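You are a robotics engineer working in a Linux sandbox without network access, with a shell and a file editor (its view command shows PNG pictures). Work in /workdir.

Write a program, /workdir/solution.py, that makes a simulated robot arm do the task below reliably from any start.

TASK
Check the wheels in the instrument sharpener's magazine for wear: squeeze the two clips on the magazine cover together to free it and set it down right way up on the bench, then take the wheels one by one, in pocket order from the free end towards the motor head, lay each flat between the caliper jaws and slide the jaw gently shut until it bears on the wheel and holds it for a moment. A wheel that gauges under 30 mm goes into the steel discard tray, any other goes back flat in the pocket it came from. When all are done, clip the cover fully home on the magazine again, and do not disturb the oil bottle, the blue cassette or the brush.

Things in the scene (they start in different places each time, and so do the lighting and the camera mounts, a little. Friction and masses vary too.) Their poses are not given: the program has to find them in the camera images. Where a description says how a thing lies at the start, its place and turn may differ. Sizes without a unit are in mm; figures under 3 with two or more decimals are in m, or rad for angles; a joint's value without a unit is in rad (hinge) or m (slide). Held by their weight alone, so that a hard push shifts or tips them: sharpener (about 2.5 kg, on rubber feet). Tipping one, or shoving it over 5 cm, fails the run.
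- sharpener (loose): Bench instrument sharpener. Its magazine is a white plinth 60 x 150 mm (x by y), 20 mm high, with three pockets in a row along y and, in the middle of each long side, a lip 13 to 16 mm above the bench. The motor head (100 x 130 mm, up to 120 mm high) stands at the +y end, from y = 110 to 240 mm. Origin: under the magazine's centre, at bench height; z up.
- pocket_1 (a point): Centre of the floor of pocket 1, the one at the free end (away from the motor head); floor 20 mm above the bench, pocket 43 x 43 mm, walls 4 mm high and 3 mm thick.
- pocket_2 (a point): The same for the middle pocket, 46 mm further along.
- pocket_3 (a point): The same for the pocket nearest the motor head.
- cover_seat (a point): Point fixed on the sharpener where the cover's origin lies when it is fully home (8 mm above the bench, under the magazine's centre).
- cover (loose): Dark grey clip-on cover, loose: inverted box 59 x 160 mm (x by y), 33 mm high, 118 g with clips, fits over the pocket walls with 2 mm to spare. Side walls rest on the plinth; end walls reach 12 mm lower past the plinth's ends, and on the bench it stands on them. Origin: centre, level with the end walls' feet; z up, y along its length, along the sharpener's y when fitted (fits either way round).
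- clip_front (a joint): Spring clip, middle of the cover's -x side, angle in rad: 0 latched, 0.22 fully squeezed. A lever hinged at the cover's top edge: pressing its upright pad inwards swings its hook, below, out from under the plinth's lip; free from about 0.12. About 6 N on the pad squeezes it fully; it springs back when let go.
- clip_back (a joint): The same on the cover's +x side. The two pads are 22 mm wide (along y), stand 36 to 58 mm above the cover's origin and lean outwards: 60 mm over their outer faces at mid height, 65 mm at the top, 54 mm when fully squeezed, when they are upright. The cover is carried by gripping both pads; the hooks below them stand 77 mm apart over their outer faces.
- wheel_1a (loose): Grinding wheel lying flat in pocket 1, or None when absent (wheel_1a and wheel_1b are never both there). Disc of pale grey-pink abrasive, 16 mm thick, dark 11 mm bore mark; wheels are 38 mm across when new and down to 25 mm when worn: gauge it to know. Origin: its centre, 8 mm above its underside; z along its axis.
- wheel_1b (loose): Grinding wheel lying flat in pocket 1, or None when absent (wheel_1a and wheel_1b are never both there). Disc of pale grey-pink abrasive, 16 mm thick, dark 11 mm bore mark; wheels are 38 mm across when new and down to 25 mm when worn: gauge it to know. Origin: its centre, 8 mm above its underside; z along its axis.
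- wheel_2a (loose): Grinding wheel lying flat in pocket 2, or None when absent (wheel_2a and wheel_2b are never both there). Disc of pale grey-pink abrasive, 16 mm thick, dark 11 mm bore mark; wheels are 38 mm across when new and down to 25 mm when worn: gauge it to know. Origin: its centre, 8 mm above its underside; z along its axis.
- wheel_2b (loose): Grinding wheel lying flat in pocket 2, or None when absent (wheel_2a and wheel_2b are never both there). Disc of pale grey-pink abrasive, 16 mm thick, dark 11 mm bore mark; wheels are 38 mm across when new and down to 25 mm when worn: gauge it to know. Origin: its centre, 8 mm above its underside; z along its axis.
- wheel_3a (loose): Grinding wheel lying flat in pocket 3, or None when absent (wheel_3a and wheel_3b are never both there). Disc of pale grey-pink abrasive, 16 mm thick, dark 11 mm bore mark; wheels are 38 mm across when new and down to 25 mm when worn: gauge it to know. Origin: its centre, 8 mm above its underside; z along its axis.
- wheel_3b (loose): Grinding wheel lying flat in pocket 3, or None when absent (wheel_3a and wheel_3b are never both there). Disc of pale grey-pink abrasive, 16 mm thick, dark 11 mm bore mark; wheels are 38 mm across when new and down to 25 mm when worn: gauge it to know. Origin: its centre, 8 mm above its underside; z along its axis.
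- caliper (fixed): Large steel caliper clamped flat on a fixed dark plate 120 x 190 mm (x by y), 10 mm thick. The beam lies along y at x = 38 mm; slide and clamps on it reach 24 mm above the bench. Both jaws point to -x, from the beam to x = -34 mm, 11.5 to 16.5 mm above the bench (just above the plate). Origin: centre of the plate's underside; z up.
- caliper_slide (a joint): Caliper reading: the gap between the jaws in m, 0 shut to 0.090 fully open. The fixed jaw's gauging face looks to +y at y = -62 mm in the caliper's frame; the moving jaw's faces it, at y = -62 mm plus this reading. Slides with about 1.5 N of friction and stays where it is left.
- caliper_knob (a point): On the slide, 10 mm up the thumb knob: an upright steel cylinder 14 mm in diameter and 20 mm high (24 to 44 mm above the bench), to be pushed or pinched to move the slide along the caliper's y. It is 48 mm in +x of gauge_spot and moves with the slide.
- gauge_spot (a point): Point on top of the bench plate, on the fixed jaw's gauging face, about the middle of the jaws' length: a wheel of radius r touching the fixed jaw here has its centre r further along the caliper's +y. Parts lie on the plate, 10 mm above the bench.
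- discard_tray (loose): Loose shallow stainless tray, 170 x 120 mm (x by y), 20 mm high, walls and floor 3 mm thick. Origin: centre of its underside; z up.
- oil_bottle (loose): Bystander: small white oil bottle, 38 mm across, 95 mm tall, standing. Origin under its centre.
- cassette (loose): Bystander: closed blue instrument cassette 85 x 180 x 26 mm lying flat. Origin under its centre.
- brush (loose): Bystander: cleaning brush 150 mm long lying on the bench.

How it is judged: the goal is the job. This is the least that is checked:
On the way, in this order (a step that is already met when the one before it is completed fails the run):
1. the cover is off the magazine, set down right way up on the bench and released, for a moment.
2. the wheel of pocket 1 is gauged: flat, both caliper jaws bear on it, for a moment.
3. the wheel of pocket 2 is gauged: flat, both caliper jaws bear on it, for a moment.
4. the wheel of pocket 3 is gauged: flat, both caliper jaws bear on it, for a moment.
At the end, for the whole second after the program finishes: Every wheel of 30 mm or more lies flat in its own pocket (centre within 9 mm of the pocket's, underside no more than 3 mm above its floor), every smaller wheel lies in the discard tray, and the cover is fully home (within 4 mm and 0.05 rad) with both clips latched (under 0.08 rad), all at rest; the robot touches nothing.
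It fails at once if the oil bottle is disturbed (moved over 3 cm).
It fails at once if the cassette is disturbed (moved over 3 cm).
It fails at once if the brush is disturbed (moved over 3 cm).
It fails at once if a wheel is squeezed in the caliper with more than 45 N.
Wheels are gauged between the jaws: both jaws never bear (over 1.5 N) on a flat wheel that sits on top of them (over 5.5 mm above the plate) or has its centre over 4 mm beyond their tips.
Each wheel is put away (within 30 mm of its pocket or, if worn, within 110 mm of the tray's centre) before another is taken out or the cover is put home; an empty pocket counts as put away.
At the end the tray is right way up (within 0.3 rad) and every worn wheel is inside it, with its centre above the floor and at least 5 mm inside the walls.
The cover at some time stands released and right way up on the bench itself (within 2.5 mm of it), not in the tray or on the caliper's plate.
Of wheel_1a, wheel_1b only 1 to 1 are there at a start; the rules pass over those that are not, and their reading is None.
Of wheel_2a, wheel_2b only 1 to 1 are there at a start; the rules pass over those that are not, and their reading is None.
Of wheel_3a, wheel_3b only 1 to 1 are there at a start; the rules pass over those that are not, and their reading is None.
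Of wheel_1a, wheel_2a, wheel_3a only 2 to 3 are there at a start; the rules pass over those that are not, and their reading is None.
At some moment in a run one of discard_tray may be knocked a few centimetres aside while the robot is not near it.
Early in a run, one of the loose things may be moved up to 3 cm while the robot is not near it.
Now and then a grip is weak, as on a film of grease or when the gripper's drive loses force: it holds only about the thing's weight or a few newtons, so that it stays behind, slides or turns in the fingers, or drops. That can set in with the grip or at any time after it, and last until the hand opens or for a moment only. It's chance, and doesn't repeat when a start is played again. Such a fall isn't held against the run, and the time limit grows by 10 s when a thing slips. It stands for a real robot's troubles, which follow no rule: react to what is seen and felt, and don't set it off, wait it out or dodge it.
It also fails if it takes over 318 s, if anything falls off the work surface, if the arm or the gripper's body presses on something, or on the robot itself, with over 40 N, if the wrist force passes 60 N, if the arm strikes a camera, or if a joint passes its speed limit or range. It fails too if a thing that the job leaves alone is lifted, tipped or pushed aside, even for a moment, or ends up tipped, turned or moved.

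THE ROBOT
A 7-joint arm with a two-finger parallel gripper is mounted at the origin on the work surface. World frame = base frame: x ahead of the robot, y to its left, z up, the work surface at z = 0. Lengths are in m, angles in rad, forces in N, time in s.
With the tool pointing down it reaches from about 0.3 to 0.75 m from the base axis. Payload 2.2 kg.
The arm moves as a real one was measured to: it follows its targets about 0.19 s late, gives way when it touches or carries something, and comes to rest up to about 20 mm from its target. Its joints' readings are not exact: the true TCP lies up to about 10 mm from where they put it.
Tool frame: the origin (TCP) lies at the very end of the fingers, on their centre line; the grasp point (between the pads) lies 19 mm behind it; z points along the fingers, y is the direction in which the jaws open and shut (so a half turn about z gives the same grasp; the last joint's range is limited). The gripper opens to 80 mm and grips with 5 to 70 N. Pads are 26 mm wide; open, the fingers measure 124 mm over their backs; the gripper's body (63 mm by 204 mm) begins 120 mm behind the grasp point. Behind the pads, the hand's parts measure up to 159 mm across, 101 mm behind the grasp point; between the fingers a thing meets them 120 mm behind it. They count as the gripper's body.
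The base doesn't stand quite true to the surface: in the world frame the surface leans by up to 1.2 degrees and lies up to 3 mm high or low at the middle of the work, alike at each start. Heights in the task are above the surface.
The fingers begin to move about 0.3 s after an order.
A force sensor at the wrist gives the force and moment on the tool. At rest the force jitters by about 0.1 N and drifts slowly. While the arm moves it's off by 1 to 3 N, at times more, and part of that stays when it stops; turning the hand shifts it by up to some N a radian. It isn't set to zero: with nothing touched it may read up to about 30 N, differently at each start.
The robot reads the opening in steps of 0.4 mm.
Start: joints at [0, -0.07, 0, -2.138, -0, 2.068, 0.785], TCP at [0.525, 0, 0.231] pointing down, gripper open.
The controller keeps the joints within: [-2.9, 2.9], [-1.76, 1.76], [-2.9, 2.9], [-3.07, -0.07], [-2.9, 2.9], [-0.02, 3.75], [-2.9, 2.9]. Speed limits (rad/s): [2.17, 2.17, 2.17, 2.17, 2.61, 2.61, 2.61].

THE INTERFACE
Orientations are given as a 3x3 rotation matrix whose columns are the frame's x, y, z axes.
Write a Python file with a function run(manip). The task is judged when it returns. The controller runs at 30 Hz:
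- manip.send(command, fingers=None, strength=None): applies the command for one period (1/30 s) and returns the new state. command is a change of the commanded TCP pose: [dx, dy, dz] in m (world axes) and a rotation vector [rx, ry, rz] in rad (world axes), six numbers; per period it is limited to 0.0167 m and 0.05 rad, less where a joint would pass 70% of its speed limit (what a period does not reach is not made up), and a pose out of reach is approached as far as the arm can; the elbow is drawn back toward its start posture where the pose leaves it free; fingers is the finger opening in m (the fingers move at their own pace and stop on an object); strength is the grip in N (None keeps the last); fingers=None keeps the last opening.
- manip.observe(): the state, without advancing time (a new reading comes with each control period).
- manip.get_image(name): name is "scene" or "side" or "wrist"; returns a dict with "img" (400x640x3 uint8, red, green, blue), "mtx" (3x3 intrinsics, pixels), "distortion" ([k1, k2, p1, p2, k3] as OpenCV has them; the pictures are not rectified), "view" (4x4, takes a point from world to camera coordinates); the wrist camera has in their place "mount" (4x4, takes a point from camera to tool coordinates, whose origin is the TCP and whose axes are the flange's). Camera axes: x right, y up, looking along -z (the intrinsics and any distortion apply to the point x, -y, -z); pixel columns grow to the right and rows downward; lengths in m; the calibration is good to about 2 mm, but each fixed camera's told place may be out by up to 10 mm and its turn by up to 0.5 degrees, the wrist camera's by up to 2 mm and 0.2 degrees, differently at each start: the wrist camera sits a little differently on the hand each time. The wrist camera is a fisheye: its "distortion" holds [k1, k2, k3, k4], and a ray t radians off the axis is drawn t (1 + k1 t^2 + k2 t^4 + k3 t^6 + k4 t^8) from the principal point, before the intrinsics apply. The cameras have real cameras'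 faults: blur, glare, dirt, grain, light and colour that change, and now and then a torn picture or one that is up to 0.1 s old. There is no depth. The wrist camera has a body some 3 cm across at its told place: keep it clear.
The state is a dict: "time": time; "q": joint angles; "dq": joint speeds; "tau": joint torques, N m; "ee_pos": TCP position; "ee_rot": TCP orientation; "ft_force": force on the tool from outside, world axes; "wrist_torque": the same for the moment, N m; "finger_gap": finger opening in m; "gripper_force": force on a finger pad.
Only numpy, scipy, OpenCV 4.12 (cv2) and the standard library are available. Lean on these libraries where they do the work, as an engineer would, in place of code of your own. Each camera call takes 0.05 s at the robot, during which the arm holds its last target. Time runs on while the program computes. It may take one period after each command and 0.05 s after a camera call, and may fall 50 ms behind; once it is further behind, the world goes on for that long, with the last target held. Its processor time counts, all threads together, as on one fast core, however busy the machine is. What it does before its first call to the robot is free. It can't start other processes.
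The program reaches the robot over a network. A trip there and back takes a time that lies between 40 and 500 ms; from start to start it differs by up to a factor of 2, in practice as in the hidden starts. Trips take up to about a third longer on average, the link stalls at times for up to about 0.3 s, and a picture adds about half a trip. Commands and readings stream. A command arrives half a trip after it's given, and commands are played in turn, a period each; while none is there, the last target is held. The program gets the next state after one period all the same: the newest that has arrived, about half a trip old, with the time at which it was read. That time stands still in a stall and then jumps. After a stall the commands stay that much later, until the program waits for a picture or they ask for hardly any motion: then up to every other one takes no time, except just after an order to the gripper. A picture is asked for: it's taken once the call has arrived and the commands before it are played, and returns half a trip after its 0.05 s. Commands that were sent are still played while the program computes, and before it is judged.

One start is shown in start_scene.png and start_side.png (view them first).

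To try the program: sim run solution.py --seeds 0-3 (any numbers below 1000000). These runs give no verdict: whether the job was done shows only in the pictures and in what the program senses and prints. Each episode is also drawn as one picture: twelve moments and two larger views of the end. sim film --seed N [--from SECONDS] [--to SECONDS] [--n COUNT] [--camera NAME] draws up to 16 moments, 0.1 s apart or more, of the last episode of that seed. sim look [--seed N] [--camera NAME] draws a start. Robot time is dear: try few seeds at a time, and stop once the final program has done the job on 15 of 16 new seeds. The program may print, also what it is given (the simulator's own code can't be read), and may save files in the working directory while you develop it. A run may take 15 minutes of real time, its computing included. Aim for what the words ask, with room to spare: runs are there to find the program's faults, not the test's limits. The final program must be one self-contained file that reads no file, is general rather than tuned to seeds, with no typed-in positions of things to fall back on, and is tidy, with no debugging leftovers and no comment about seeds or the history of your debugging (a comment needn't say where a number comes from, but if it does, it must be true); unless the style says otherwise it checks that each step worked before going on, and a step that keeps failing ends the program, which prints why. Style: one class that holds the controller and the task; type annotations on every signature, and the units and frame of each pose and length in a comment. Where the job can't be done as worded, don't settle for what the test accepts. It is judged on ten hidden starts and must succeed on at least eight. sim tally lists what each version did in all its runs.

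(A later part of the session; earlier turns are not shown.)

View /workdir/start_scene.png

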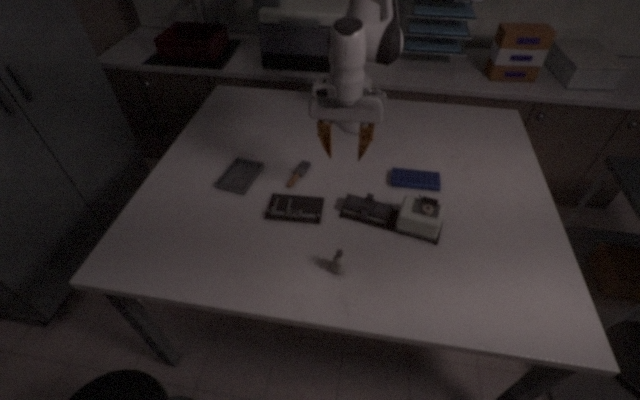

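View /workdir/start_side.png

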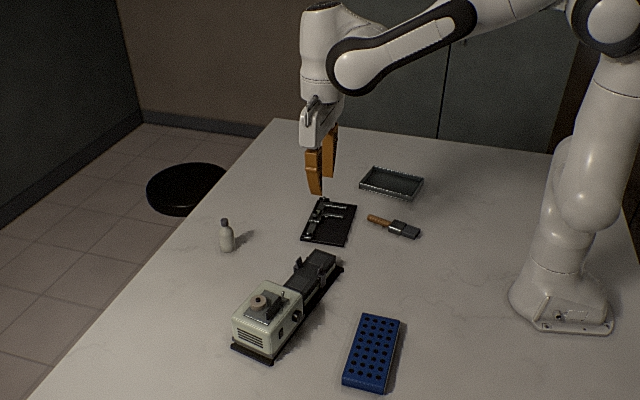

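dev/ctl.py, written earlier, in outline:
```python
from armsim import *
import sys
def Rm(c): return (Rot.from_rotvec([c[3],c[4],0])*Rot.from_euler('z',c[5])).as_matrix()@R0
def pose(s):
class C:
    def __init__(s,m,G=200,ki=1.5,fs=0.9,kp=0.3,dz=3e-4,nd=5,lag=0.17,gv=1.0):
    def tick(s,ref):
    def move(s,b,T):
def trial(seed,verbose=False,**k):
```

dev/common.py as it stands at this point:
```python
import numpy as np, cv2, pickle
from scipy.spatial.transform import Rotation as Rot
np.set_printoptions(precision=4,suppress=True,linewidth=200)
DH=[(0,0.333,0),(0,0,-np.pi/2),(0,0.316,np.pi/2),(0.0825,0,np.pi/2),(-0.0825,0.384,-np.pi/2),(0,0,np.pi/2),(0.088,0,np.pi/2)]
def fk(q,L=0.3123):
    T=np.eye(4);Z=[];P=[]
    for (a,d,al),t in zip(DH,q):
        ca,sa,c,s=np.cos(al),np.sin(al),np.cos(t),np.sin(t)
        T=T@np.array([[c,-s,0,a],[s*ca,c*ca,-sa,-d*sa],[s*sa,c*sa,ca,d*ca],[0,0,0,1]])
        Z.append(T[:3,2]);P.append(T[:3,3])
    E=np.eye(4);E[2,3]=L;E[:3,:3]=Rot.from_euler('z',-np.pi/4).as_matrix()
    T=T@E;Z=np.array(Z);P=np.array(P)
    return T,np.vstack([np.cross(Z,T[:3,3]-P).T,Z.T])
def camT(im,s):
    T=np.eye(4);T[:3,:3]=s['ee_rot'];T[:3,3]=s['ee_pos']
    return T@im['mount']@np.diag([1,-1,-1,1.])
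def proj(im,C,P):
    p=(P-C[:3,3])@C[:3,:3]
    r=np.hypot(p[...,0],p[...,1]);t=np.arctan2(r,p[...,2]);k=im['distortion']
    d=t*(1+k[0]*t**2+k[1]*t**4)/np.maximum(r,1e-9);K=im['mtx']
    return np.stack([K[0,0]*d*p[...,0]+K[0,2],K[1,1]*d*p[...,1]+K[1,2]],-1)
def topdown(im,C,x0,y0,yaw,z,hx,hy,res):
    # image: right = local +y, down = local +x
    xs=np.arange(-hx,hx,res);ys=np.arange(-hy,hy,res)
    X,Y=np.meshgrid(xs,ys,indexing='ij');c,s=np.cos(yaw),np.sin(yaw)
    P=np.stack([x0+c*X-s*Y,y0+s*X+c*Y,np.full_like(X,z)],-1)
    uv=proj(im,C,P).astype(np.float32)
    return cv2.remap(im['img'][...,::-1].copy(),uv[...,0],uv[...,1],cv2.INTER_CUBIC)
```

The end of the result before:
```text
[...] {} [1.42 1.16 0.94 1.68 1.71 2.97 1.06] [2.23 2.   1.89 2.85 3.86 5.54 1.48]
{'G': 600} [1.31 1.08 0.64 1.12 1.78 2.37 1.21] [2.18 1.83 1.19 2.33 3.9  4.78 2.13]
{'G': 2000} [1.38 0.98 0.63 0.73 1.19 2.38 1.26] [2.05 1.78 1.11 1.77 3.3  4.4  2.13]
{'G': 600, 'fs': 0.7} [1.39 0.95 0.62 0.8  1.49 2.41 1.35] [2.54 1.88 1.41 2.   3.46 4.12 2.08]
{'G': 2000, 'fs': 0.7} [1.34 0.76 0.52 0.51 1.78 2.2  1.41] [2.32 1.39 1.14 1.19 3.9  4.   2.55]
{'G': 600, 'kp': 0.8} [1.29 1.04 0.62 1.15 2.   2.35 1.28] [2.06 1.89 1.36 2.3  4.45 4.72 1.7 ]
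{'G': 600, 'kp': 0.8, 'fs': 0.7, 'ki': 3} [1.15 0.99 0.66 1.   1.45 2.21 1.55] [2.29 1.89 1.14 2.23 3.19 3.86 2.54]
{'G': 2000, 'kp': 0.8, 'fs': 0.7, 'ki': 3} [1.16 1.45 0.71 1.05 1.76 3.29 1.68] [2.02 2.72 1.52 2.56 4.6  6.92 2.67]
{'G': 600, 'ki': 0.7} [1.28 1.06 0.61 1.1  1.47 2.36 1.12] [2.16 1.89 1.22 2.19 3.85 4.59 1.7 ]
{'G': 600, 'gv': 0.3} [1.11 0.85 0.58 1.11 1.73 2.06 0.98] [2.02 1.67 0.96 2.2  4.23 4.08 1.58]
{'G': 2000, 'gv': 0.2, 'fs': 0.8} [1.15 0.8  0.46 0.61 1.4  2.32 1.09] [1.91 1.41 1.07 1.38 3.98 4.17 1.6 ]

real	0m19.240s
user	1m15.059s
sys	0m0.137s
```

```bash
cd /workdir/dev; export OMP_NUM_THREADS=1; cat > srch.py <<'E'
from ctl import *
from multiprocessing import Pool
r=np.random.default_rng(1)
K=[dict(G=int(np.exp(r.uniform(np.log(800),np.log(8000)))),gv=round(float(np.exp(r.uniform(np.log(0.05),np.log(.6)))),2),fs=round(r.uniform(0.55,0.95),2),kp=round(r.uniform(0,0.7),2),ki=round(r.uniform(0.5,2.5),1),dz=round(r.uniform(1,6))*1e-4,nd=int(r.integers(4,8)),lag=round(r.uniform(0.08,0.2),2)) for i in range(160)]
with Pool(4) as p: R=p.map(ev,K)
R.sort(key=lambda x:(x[1][[0,1,2,3,6]]+x[2][[0,1,2,3,6]]*0.5).sum())
for x in R[:12]: print(*x)
E
time python3 srch.py
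```

```bash
cd /workdir/dev; python3 -c "
from common import *
out,log=pickle.load(open('probe2.pkl','rb'))
def z(i,x0,y0,x1,y1,k):
    a=cv2.resize(out[i][1]['img'][y0:y1,x0:x1,::-1],None,fx=k,fy=k,interpolation=cv2.INTER_CUBIC)
    return np.clip(a*1.4,0,255).astype(np.uint8)
cv2.imwrite('m1.png',z(6,100,50,480,290,5))
cv2.imwrite('m2.png',np.hstack([z(1,190,10,410,330,4),z(13,420,0,640,320,4)]))
"
```

View /workdir/dev/m1.png

View /workdir/dev/m2.png

```text
{'G': 1878, 'gv': 0.29, 'fs': 0.89, 'kp': 0.11, 'ki': 0.9, 'dz': 0.0004, 'nd': 7, 'lag': 0.11} [1.24 0.73 0.52 0.53 1.34 1.97 0.99] [1.99 1.42 0.92 1.27 2.85 3.76 1.23]
{'G': 1558, 'gv': 0.09, 'fs': 0.81, 'kp': 0.37, 'ki': 1.6, 'dz': 0.0002, 'nd': 7, 'lag': 0.12} [1.06 0.67 0.47 0.56 1.44 1.97 1.23] [1.86 1.17 0.83 1.46 3.35 3.89 1.58]
{'G': 2046, 'gv': 0.17, 'fs': 0.74, 'kp': 0.61, 'ki': 0.8, 'dz': 0.00030000000000000003, 'nd': 7, 'lag': 0.14} [1.14 0.74 0.46 0.57 1.22 1.76 1.  ] [2.07 1.35 0.88 1.29 2.74 3.04 1.6 ]
{'G': 1877, 'gv': 0.11, 'fs': 0.84, 'kp': 0.22, 'ki': 1.9, 'dz': 0.0004, 'nd': 7, 'lag': 0.17} [1.23 0.65 0.5  0.73 1.45 1.91 1.  ] [1.94 1.09 0.98 1.68 3.37 3.4  1.43]
{'G': 2323, 'gv': 0.17, 'fs': 0.68, 'kp': 0.55, 'ki': 0.6, 'dz': 0.0002, 'nd': 7, 'lag': 0.15} [1.16 0.8  0.58 0.52 1.39 1.97 1.03] [2.03 1.43 1.2  1.11 2.94 3.62 1.5 ]
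{'G': 2835, 'gv': 0.05, 'fs': 0.85, 'kp': 0.38, 'ki': 1.2, 'dz': 0.0005, 'nd': 7, 'lag': 0.12} [1.   0.75 0.56 0.64 1.33 1.99 1.21] [1.71 1.18 0.95 1.5  3.12 3.43 1.89]
{'G': 2662, 'gv': 0.16, 'fs': 0.77, 'kp': 0.15, 'ki': 2.1, 'dz': 0.0002, 'nd': 7, 'lag': 0.14} [1.2  0.79 0.47 0.63 1.1  1.71 1.03] [2.16 1.33 0.97 1.37 2.53 2.91 1.49]
{'G': 3498, 'gv': 0.17, 'fs': 0.73, 'kp': 0.1, 'ki': 0.6, 'dz': 0.0004, 'nd': 4, 'lag': 0.19} [1.11 0.81 0.62 0.51 1.44 2.1  1.02] [1.99 1.61 1.09 1.07 3.58 4.18 1.85]
{'G': 3309, 'gv': 0.08, 'fs': 0.69, 'kp': 0.4, 'ki': 1.8, 'dz': 0.00030000000000000003, 'nd': 6, 'lag': 0.14} [1.17 0.78 0.45 0.55 1.24 1.78 1.09] [2.17 1.54 0.92 1.26 2.91 3.22 1.83]
{'G': 1070, 'gv': 0.56, 'fs': 0.88, 'kp': 0.58, 'ki': 2.4, 'dz': 0.0006000000000000001, 'nd': 7, 'lag': 0.17} [1.22 0.89 0.57 0.51 1.68 2.23 1.04] [2.05 1.41 1.12 1.41 3.73 3.88 1.5 ]
{'G': 2184, 'gv': 0.22, 'fs': 0.75, 'kp': 0.29, 'ki': 1.9, 'dz': 0.00030000000000000003, 'nd': 6, 'lag': 0.17} [1.24 0.77 0.46 0.62 1.36 2.09 1.11] [2.18 1.36 1.11 1.34 3.48 3.73 1.66]
{'G': 2437, 'gv': 0.27, 'fs': 0.87, 'kp': 0.04, 'ki': 1.3, 'dz': 0.0004, 'nd': 6, 'lag': 0.19} [1.34 0.87 0.52 0.69 1.11 2.08 1.  ] [2.05 1.48 0.87 1.4  3.13 4.41 1.47]

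real	4m17.829s
user	16m59.732s
sys	0m0.398s
```

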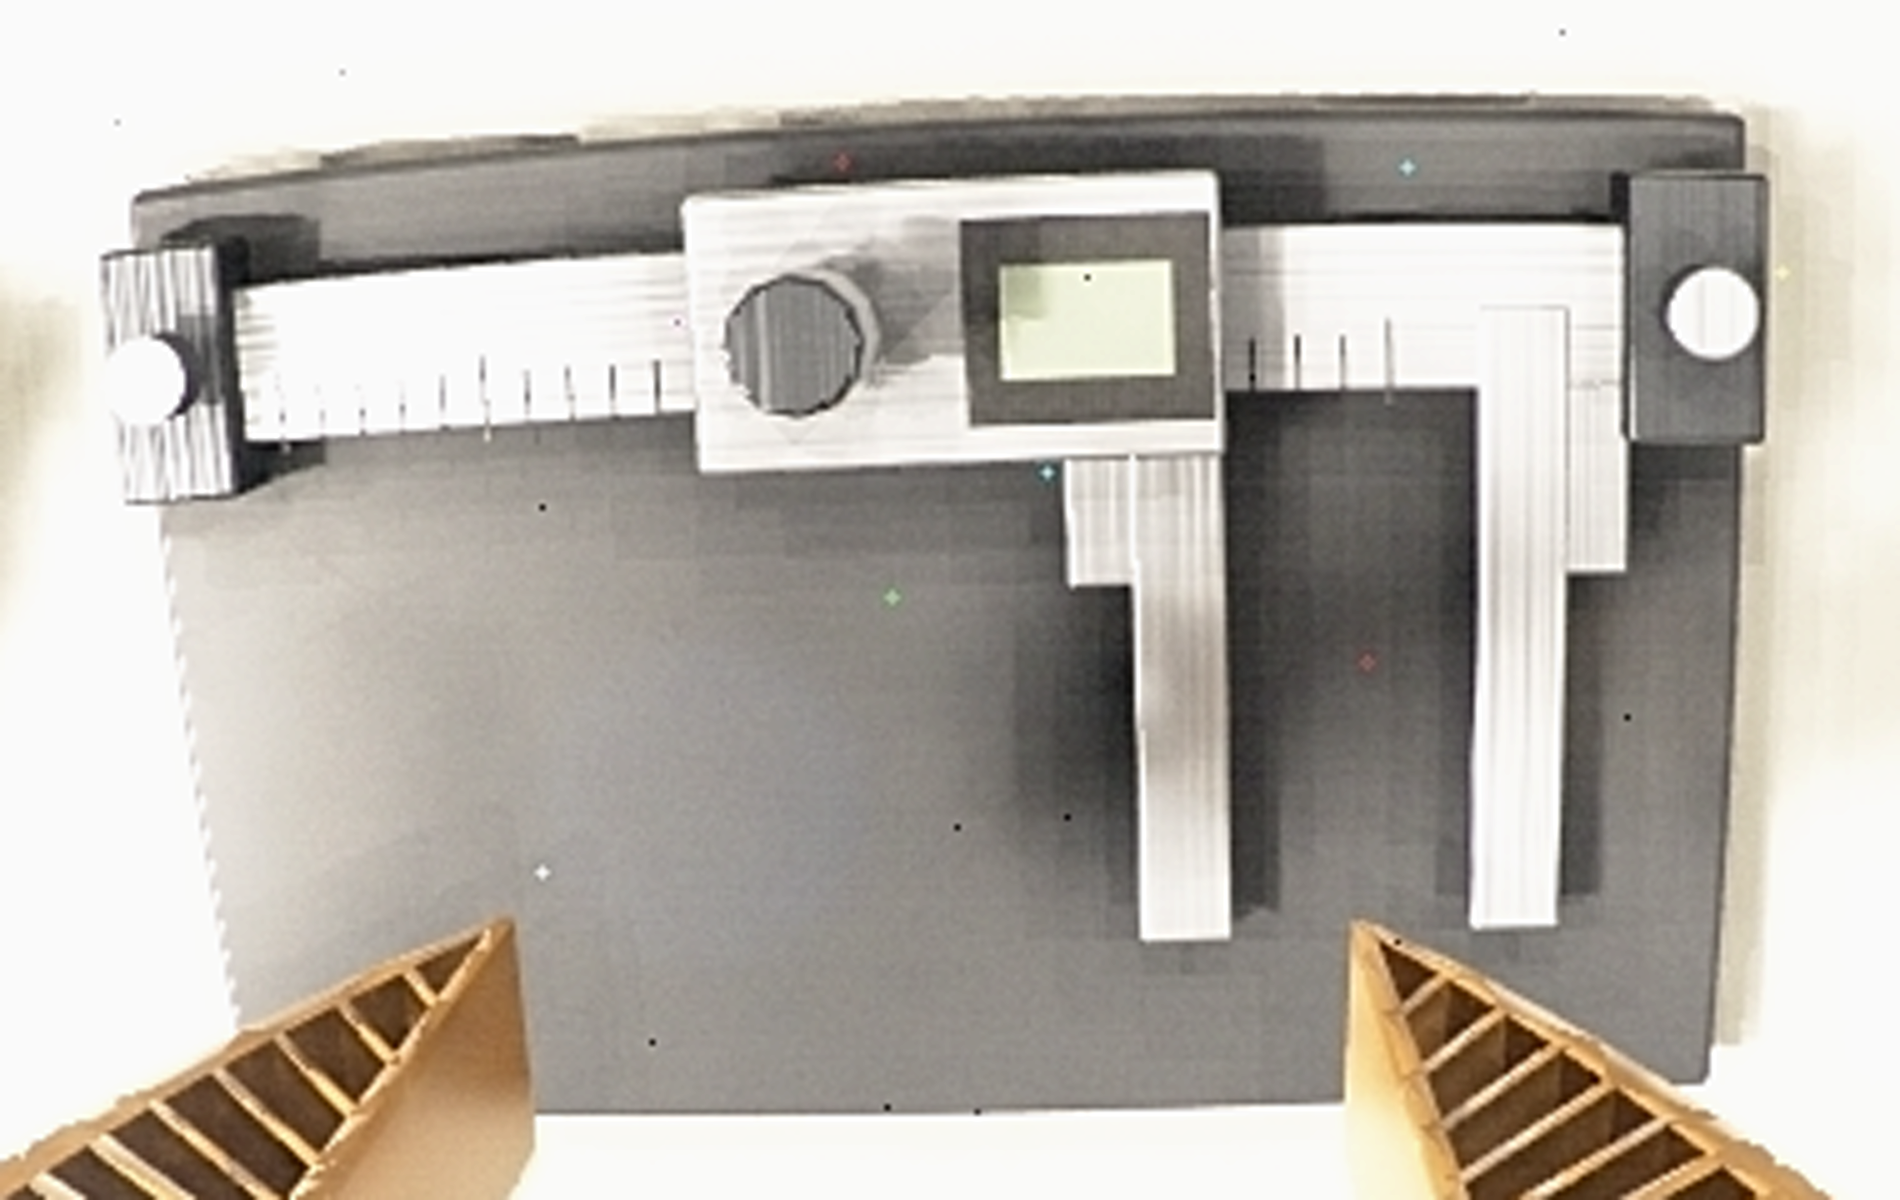

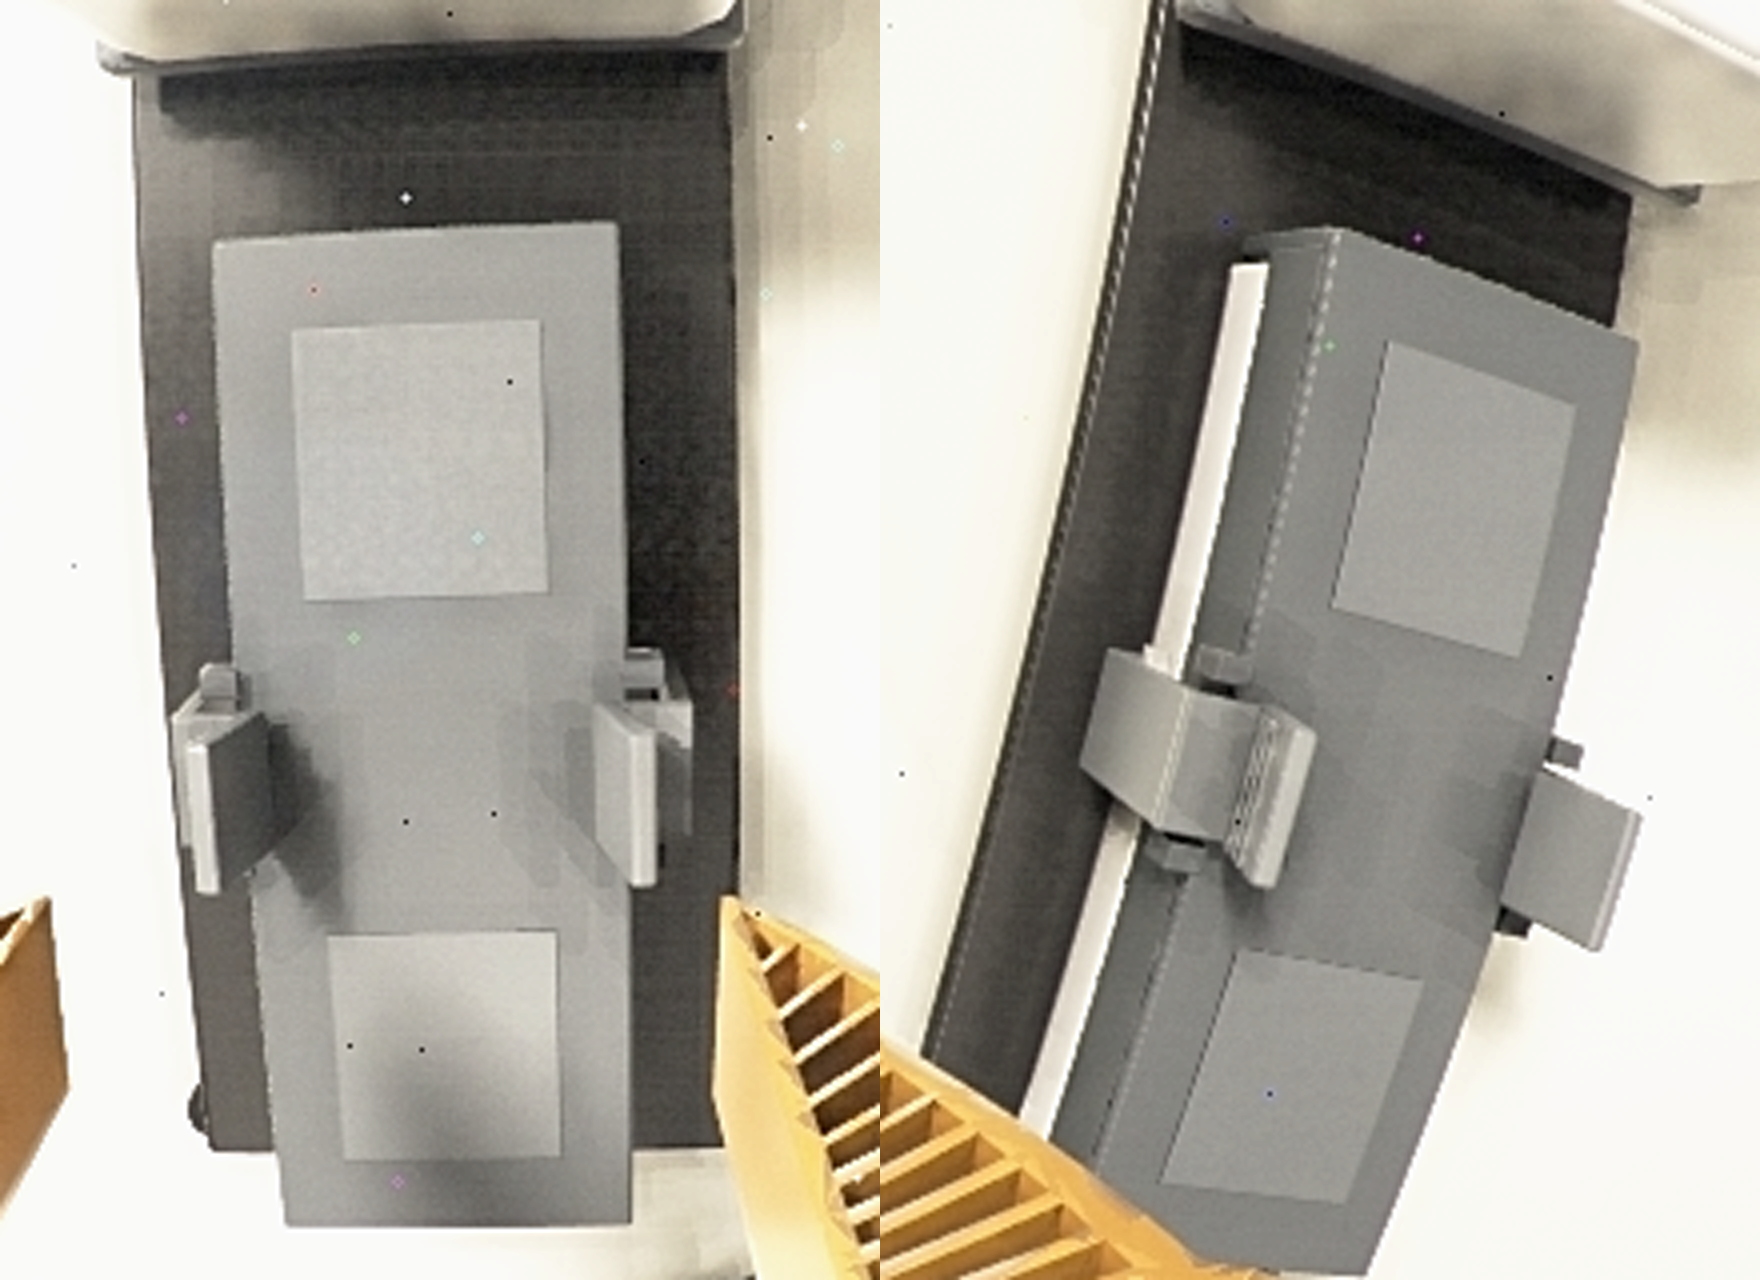

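```bash
cd /workdir/dev; cat > vis0.py <<'E'
from common import *
KP=np.array([[419,0,449.5],[0,419,279.5],[0,0,1.]]);SZ=(900,560)
def mkview(im,s):
    m=cv2.fisheye.initUndistortRectifyMap(im['mtx'],np.array(im['distortion']),np.eye(3),KP,SZ,cv2.CV_32FC1)
    rgb=cv2.remap(im['img'],*m,cv2.INTER_CUBIC,borderMode=cv2.BORDER_REPLICATE)
    g=np.log(cv2.GaussianBlur(rgb.astype(np.float32).mean(2),(0,0),0.7)+25)
    return dict(rgb=rgb,g=g,C=camT(im,s))
def pj(C,P):
    p=(P-C[:3,3])@C[:3,:3];return p[...,:2]/p[...,2:]*419+KP[:2,2]
def T6(x):
    T=np.eye(4);T[:3,3]=x[:3];T[:3,:3]=(Rot.from_rotvec([x[3],x[4],0])*Rot.from_euler('z',x[5])).as_matrix();return T
def rect(x0,x1,y0,y1,z,pol,sides='abcd'):
    c=[(x0,y0,z),(x1,y0,z),(x1,y1,z),(x0,y1,z)]
    return [(c[i],c[(i+1)%4],pol) for i in range(4) if 'abcd'[i] in sides]
def samp(segs):
    P=[];N=[];S=[]
    for a,b,pol in segs:
        a=np.array(a,float);b=np.array(b,float);L=np.linalg.norm(b-a);n=max(1,int(L/3));t=(b-a)/L
        for u in (np.arange(n)+.5)/n: P.append(a+(b-a)*u);N.append(t);S.append(pol)
    return np.array(P)/1000,np.array(N),np.array(S)
def fit(v,segs,x,sig,rs=(20,12,6,4,3,2,2)):
    P,Tn,S=samp(segs);x=np.array(x,float);x0=x.copy()
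    f=lambda x,P:pj(v['C'],P@T6(x)[:3,:3].T+x[:3])
    for r in rs:
        u=f(x,P);t=f(x,P+Tn*1e-3)-u;t/=np.linalg.norm(t,axis=1)[:,None];n=np.c_[t[:,1],-t[:,0]]
        o=np.arange(-r-1,r+1.01,0.5);U=(u[:,None]+o[:,None]*n[:,None]).astype(np.float32)
        pr=cv2.remap(v['g'],U[...,0],U[...,1],cv2.INTER_LINEAR,borderMode=cv2.BORDER_REPLICATE);gr=pr[:,2:]-pr[:,:-2];gr=np.where(S[:,None]==0,abs(gr),gr*S[:,None])
        k=gr[:,1:-1].argmax(1)+1;i=np.arange(len(k));a,b,c=gr[i,k-1],gr[i,k],gr[i,k+1]
        d=o[k+1]+0.5*np.clip(0.5*(a-c)/np.minimum(a-2*b+c,-1e-6),-1,1);ok=(b>0.015)&(b>=a)&(b>=c)
        J=np.stack([((f(x+1e-5*e,P)-u)*n).sum(1)/1e-5 for e in np.eye(6)],1);dx=np.zeros(6)
        for it in range(8):
            w=ok/(1+((d-J@dx)/(r/5))**2)**2
            dx=np.linalg.solve(J.T*w@J+np.diag(1/np.array(sig)**2),J.T*w@d+(x0-x)/np.array(sig)**2)
        x+=dx
    return x,np.mean(ok&(abs(d)<1))
def ortho(v,x,z,xr,yr,k=8,grid=True):
    T=T6(x);X,Y=np.meshgrid(np.arange(xr[0],xr[1],1/k),np.arange(yr[0],yr[1],1/k),indexing='ij')
    u=pj(v['C'],np.stack([X,Y,X*0+z],-1)/1000@T[:3,:3].T+x[:3]).astype(np.float32)
    a=cv2.remap(v['rgb'][...,::-1].copy(),u[...,0],u[...,1],cv2.INTER_CUBIC);a=np.clip(a*(250/np.percentile(a,99)),0,255).astype(np.uint8)
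    b=a.copy()
    for xx in range(-200,200,10):
        cv2.line(b,(0,int((xx-xr[0])*k)),(5000,int((xx-xr[0])*k)),(0,0,255));cv2.putText(a,str(xx),(0,int((xx-xr[0])*k)),0,0.45,(255,0,0))
    for yy in range(-200,300,10):
        cv2.line(b,(int((yy-yr[0])*k),0),(int((yy-yr[0])*k),5000),(0,0,255));cv2.putText(a,str(yy),(int((yy-yr[0])*k),12),0,0.45,(255,0,0))
    return cv2.addWeighted(a,0.7,b,0.3,0)
E
python3 -c "
from vis0 import *
out,log=pickle.load(open('probe2.pkl','rb'))
V=[mkview(*o[1:]) for o in out]
sig=[.02,.02,.01,.03,.03,.1]
cal=rect(-60,60,-95,95,10,-1)+[((-34,-62,16.5),(20,-62,16.5),-1)]
for i in range(5,11):
    x,s=fit(V[i],cal,[0.55,-0.206,0,0,0,0.17],sig);print(i,x,s)
    if i==6: a=ortho(V[i],x,16.5,(-65,65),(-105,105),9)
cv2.imwrite('m1.png',a)
cov=rect(-29.5,29.5,-80,80,41,1,'bcd')+rect(-29.5,29.5,-80,80,41,0,'a')
for i in range(0,5):
    x,s=fit(V[i],cov,[0.548,0.022,0,0,0,-0.21],sig,(10,6,4,3,2,2));print(i,x,s)
    if i==1: a=ortho(V[i],x,41,(-45,45),(-105,130),7);b=ortho(V[i],x,6,(-65,65),(-105,130),7)
cv2.imwrite('m2.png',np.vstack([a,b]))
"
```

View /workdir/dev/m1.png

View /workdir/dev/m2.png

```text
5 [ 0.5503 -0.2057 -0.0003  0.0032 -0.0364  0.1919] 0.48660714285714285
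6 [ 0.5517 -0.2043  0.0015 -0.0175 -0.0364  0.205 ] 0.375
7 [ 0.5516 -0.2022  0.0011 -0.0023 -0.0048  0.1951] 0.36160714285714285
8 [ 0.5473 -0.1949 -0.0043 -0.0151  0.0089  0.1934] 0.7678571428571429
9 [ 0.5484 -0.2098 -0.0052 -0.0152 -0.0033  0.1923] 0.5089285714285714
10 [ 0.5472 -0.1964 -0.0031 -0.0167  0.0047  0.1912] 0.7098214285714286
0 [ 0.5495  0.0285  0.001  -0.0112 -0.0042 -0.1993] 0.8055555555555556
1 [ 0.5467  0.018   0.0005 -0.0035  0.0008 -0.1974] 0.5347222222222222
2 [ 0.5462  0.0248 -0.0001 -0.0089  0.0011 -0.1958] 0.625
3 [ 0.5471  0.0227  0.0011 -0.0194 -0.0045 -0.1952] 0.6736111111111112
4 [ 0.5462  0.0234 -0.002  -0.0103  0.001  -0.1949] 0.4791666666666667
```

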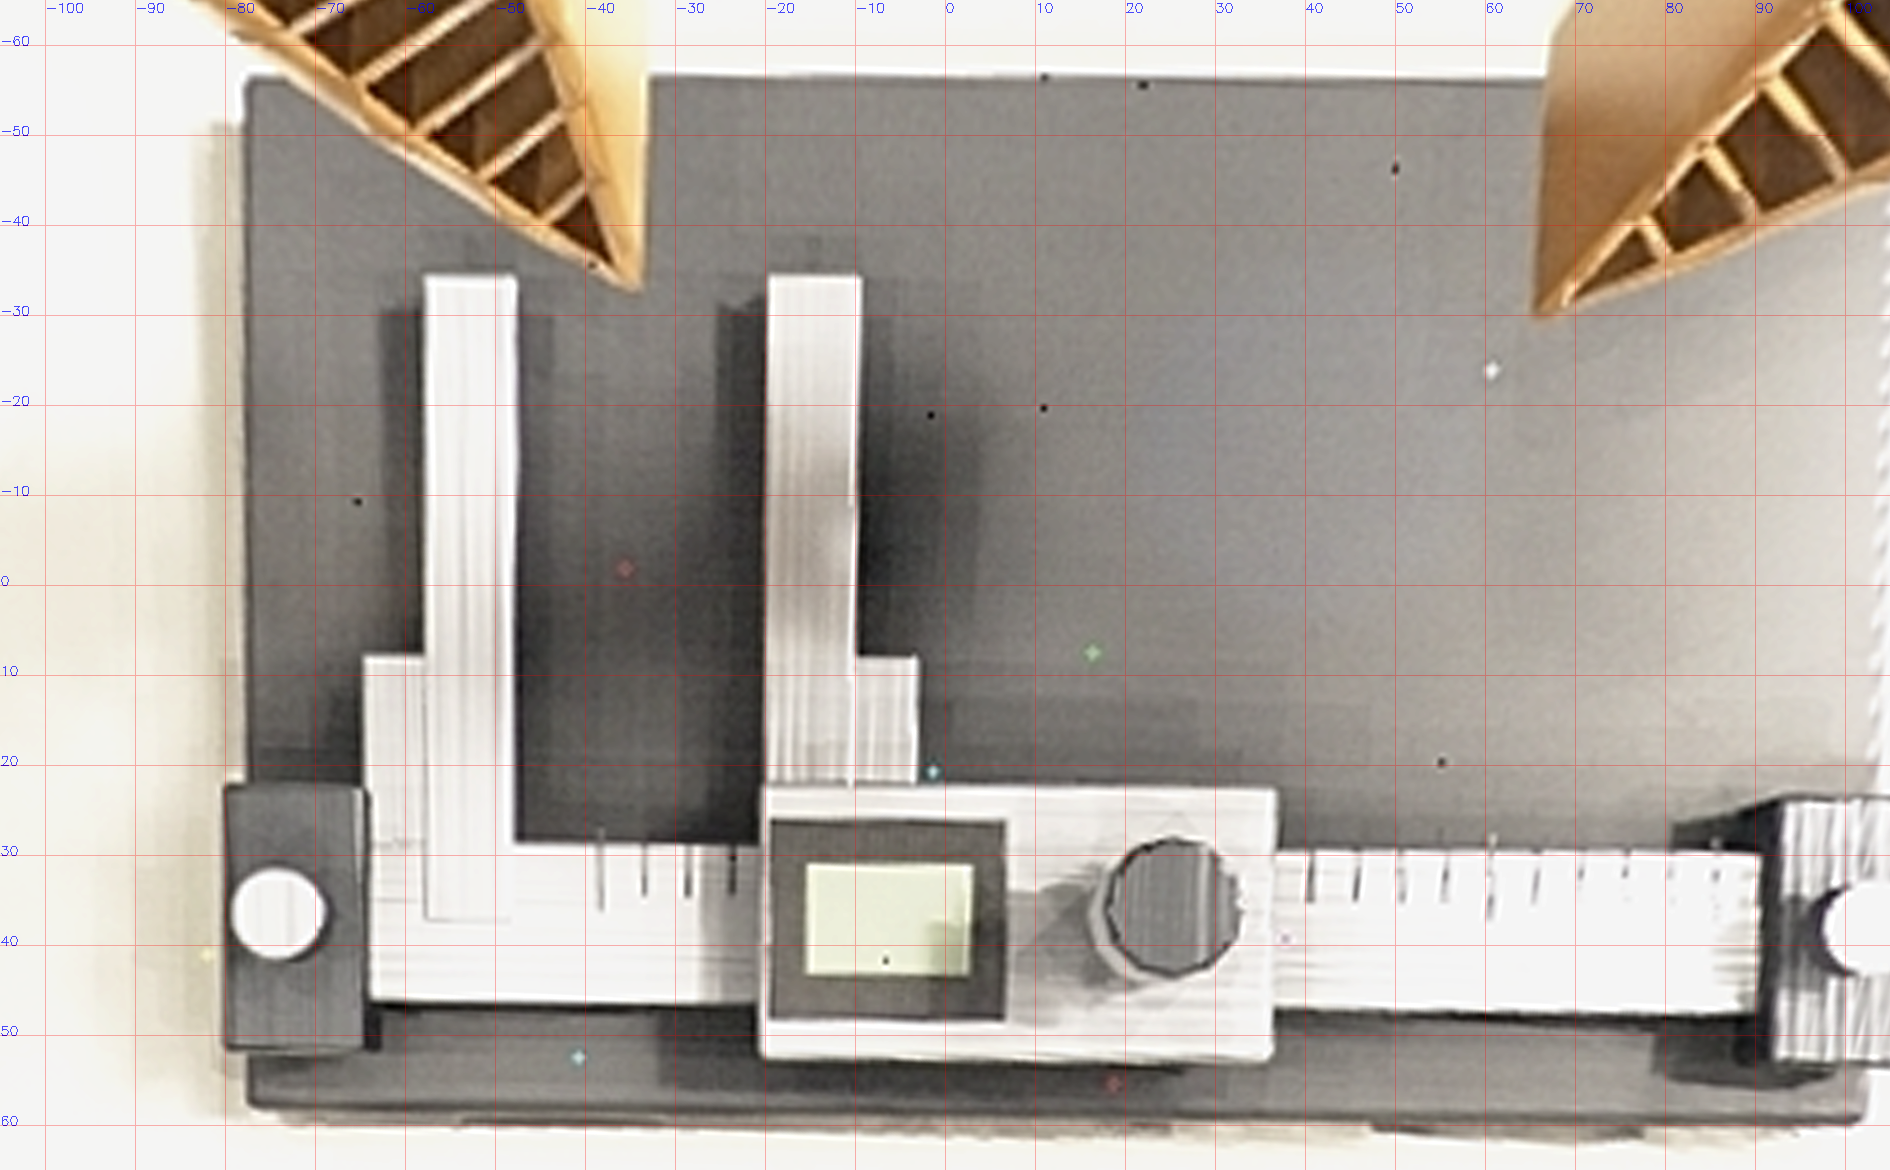

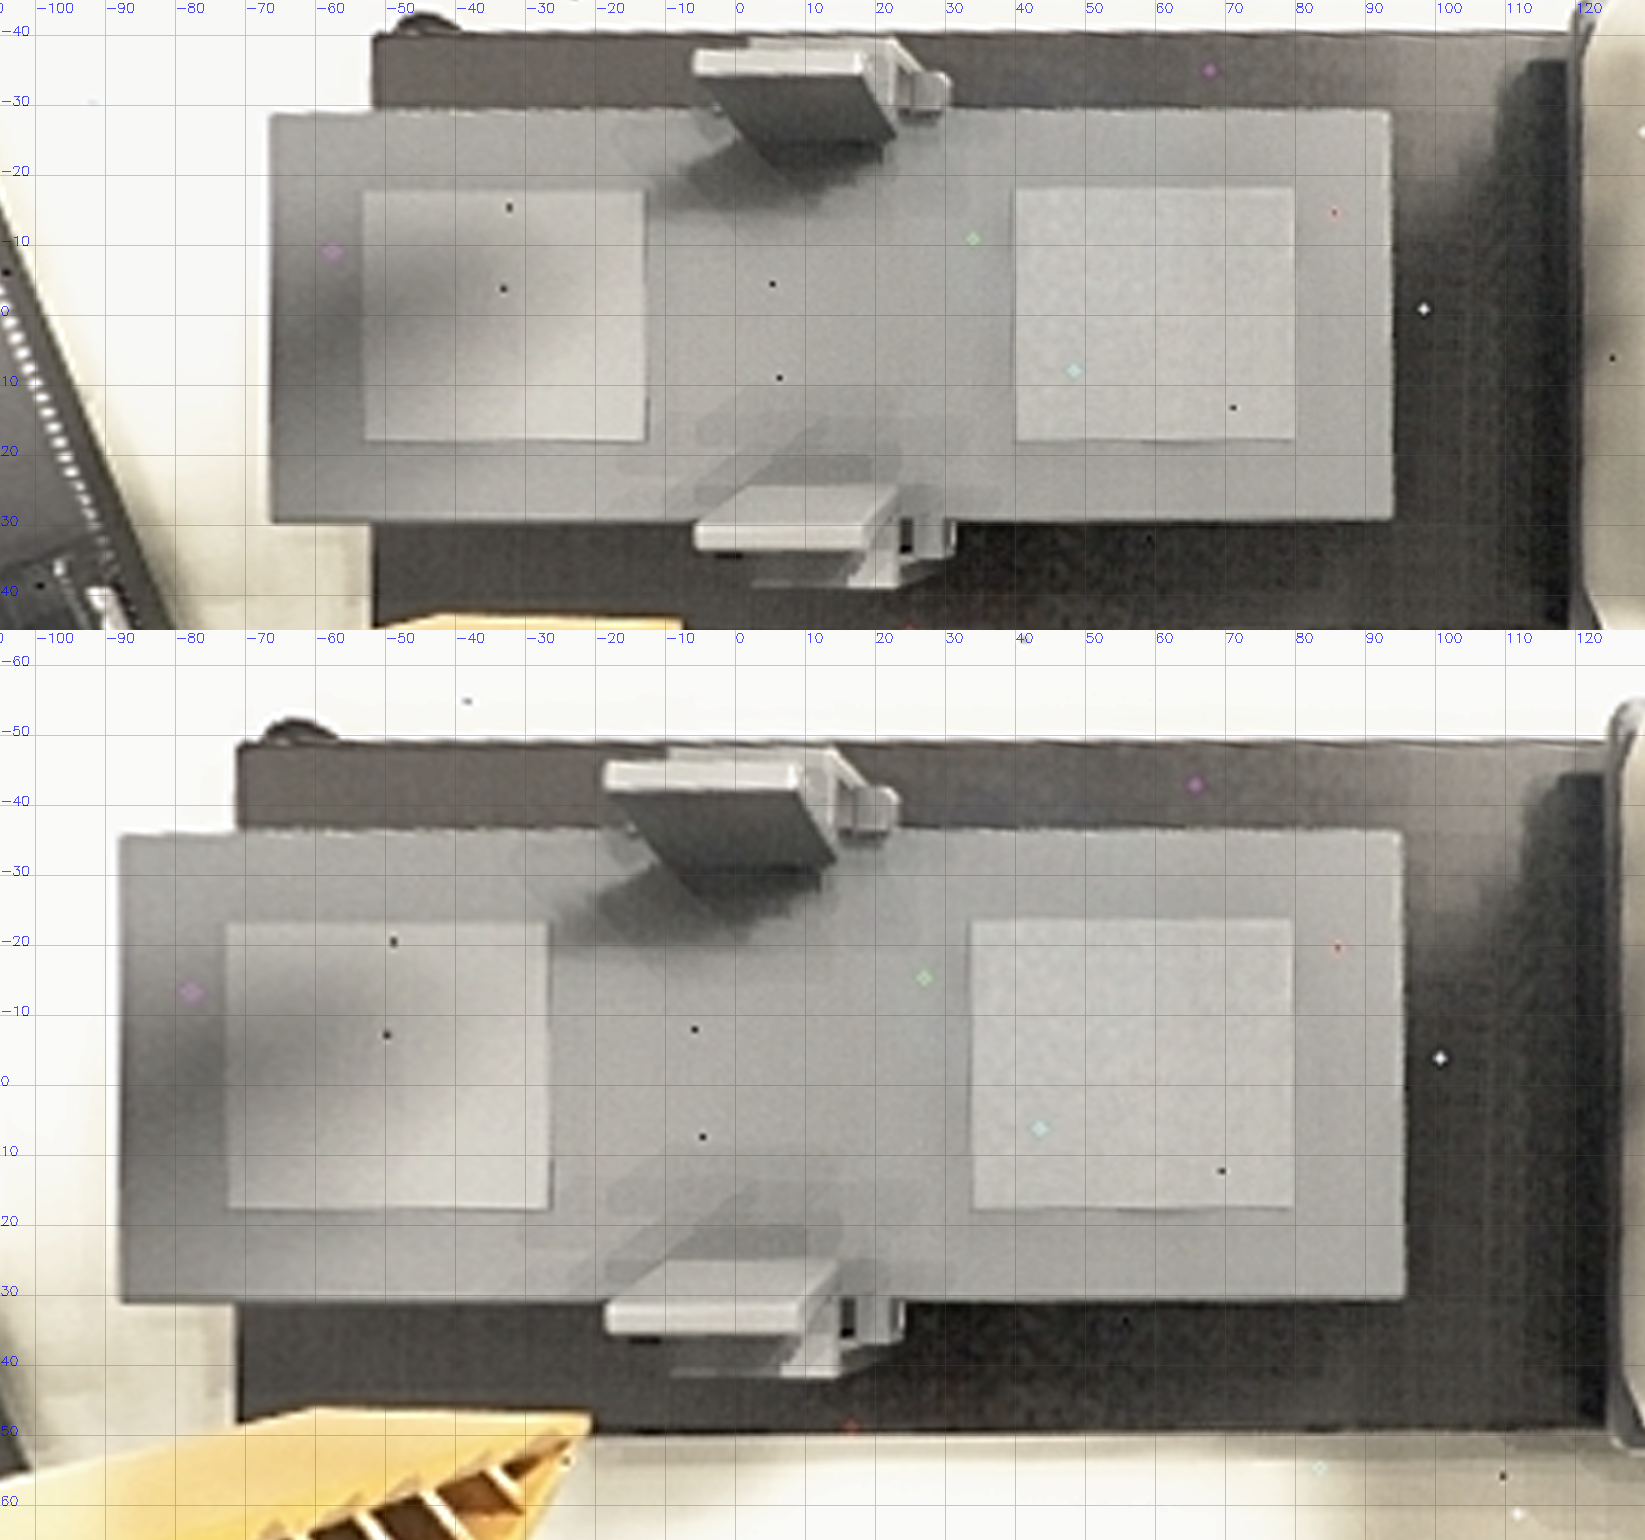

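```bash
cd /workdir/dev; python3 -c "
from vis0 import *
out,log=pickle.load(open('probe2.pkl','rb'))
im,s=out[4][1:]
s=dict(ee_rot=np.eye(3),ee_pos=np.zeros(3))
for k,nm in ((3,'m1.png'),):
  v=mkview(out[k][1],s);ims=[]
  for sg in (-1,1):
    X,Z=np.meshgrid(np.arange(-30,30,.125),np.arange(10,-110,-.125))
    u=pj(v['C'],np.stack([X,X*0+40*sg,Z],-1)/1000).astype(np.float32)
    a=cv2.remap(v['rgb'][...,::-1].copy(),u[...,0],u[...,1],cv2.INTER_CUBIC)
    for xx in range(-30,30,10): cv2.line(a,((xx+30)*8,0),((xx+30)*8,999),(255,0,0));cv2.putText(a,str(xx),((xx+30)*8,12),0,.5,(255,0,0))
    for zz in range(-110,10,10): cv2.line(a,(0,(10-zz)*8),(999,(10-zz)*8),(255,0,0));cv2.putText(a,str(zz),(0,(10-zz)*8),0,.5,(255,0,0))
    ims.append(a)
  Y,Z=np.meshgrid(np.arange(-80,-25,.125),np.arange(10,-110,-.125))
  for sg in (1,-1):
    u=pj(v['C'],np.stack([11.5+0*Z,Y*sg,Z],-1)/1000).astype(np.float32)
    a=cv2.remap(v['rgb'][...,::-1].copy(),u[...,0],u[...,1],cv2.INTER_CUBIC)
    for xx in range(-80,-25,10): cv2.line(a,((xx+80)*8,0),((xx+80)*8,999),(255,0,0));cv2.putText(a,str(xx),((xx+80)*8,12),0,.5,(255,0,0))
    ims.append(a)
  cv2.imwrite(nm,np.hstack(ims))
"
```

View /workdir/dev/m1.png

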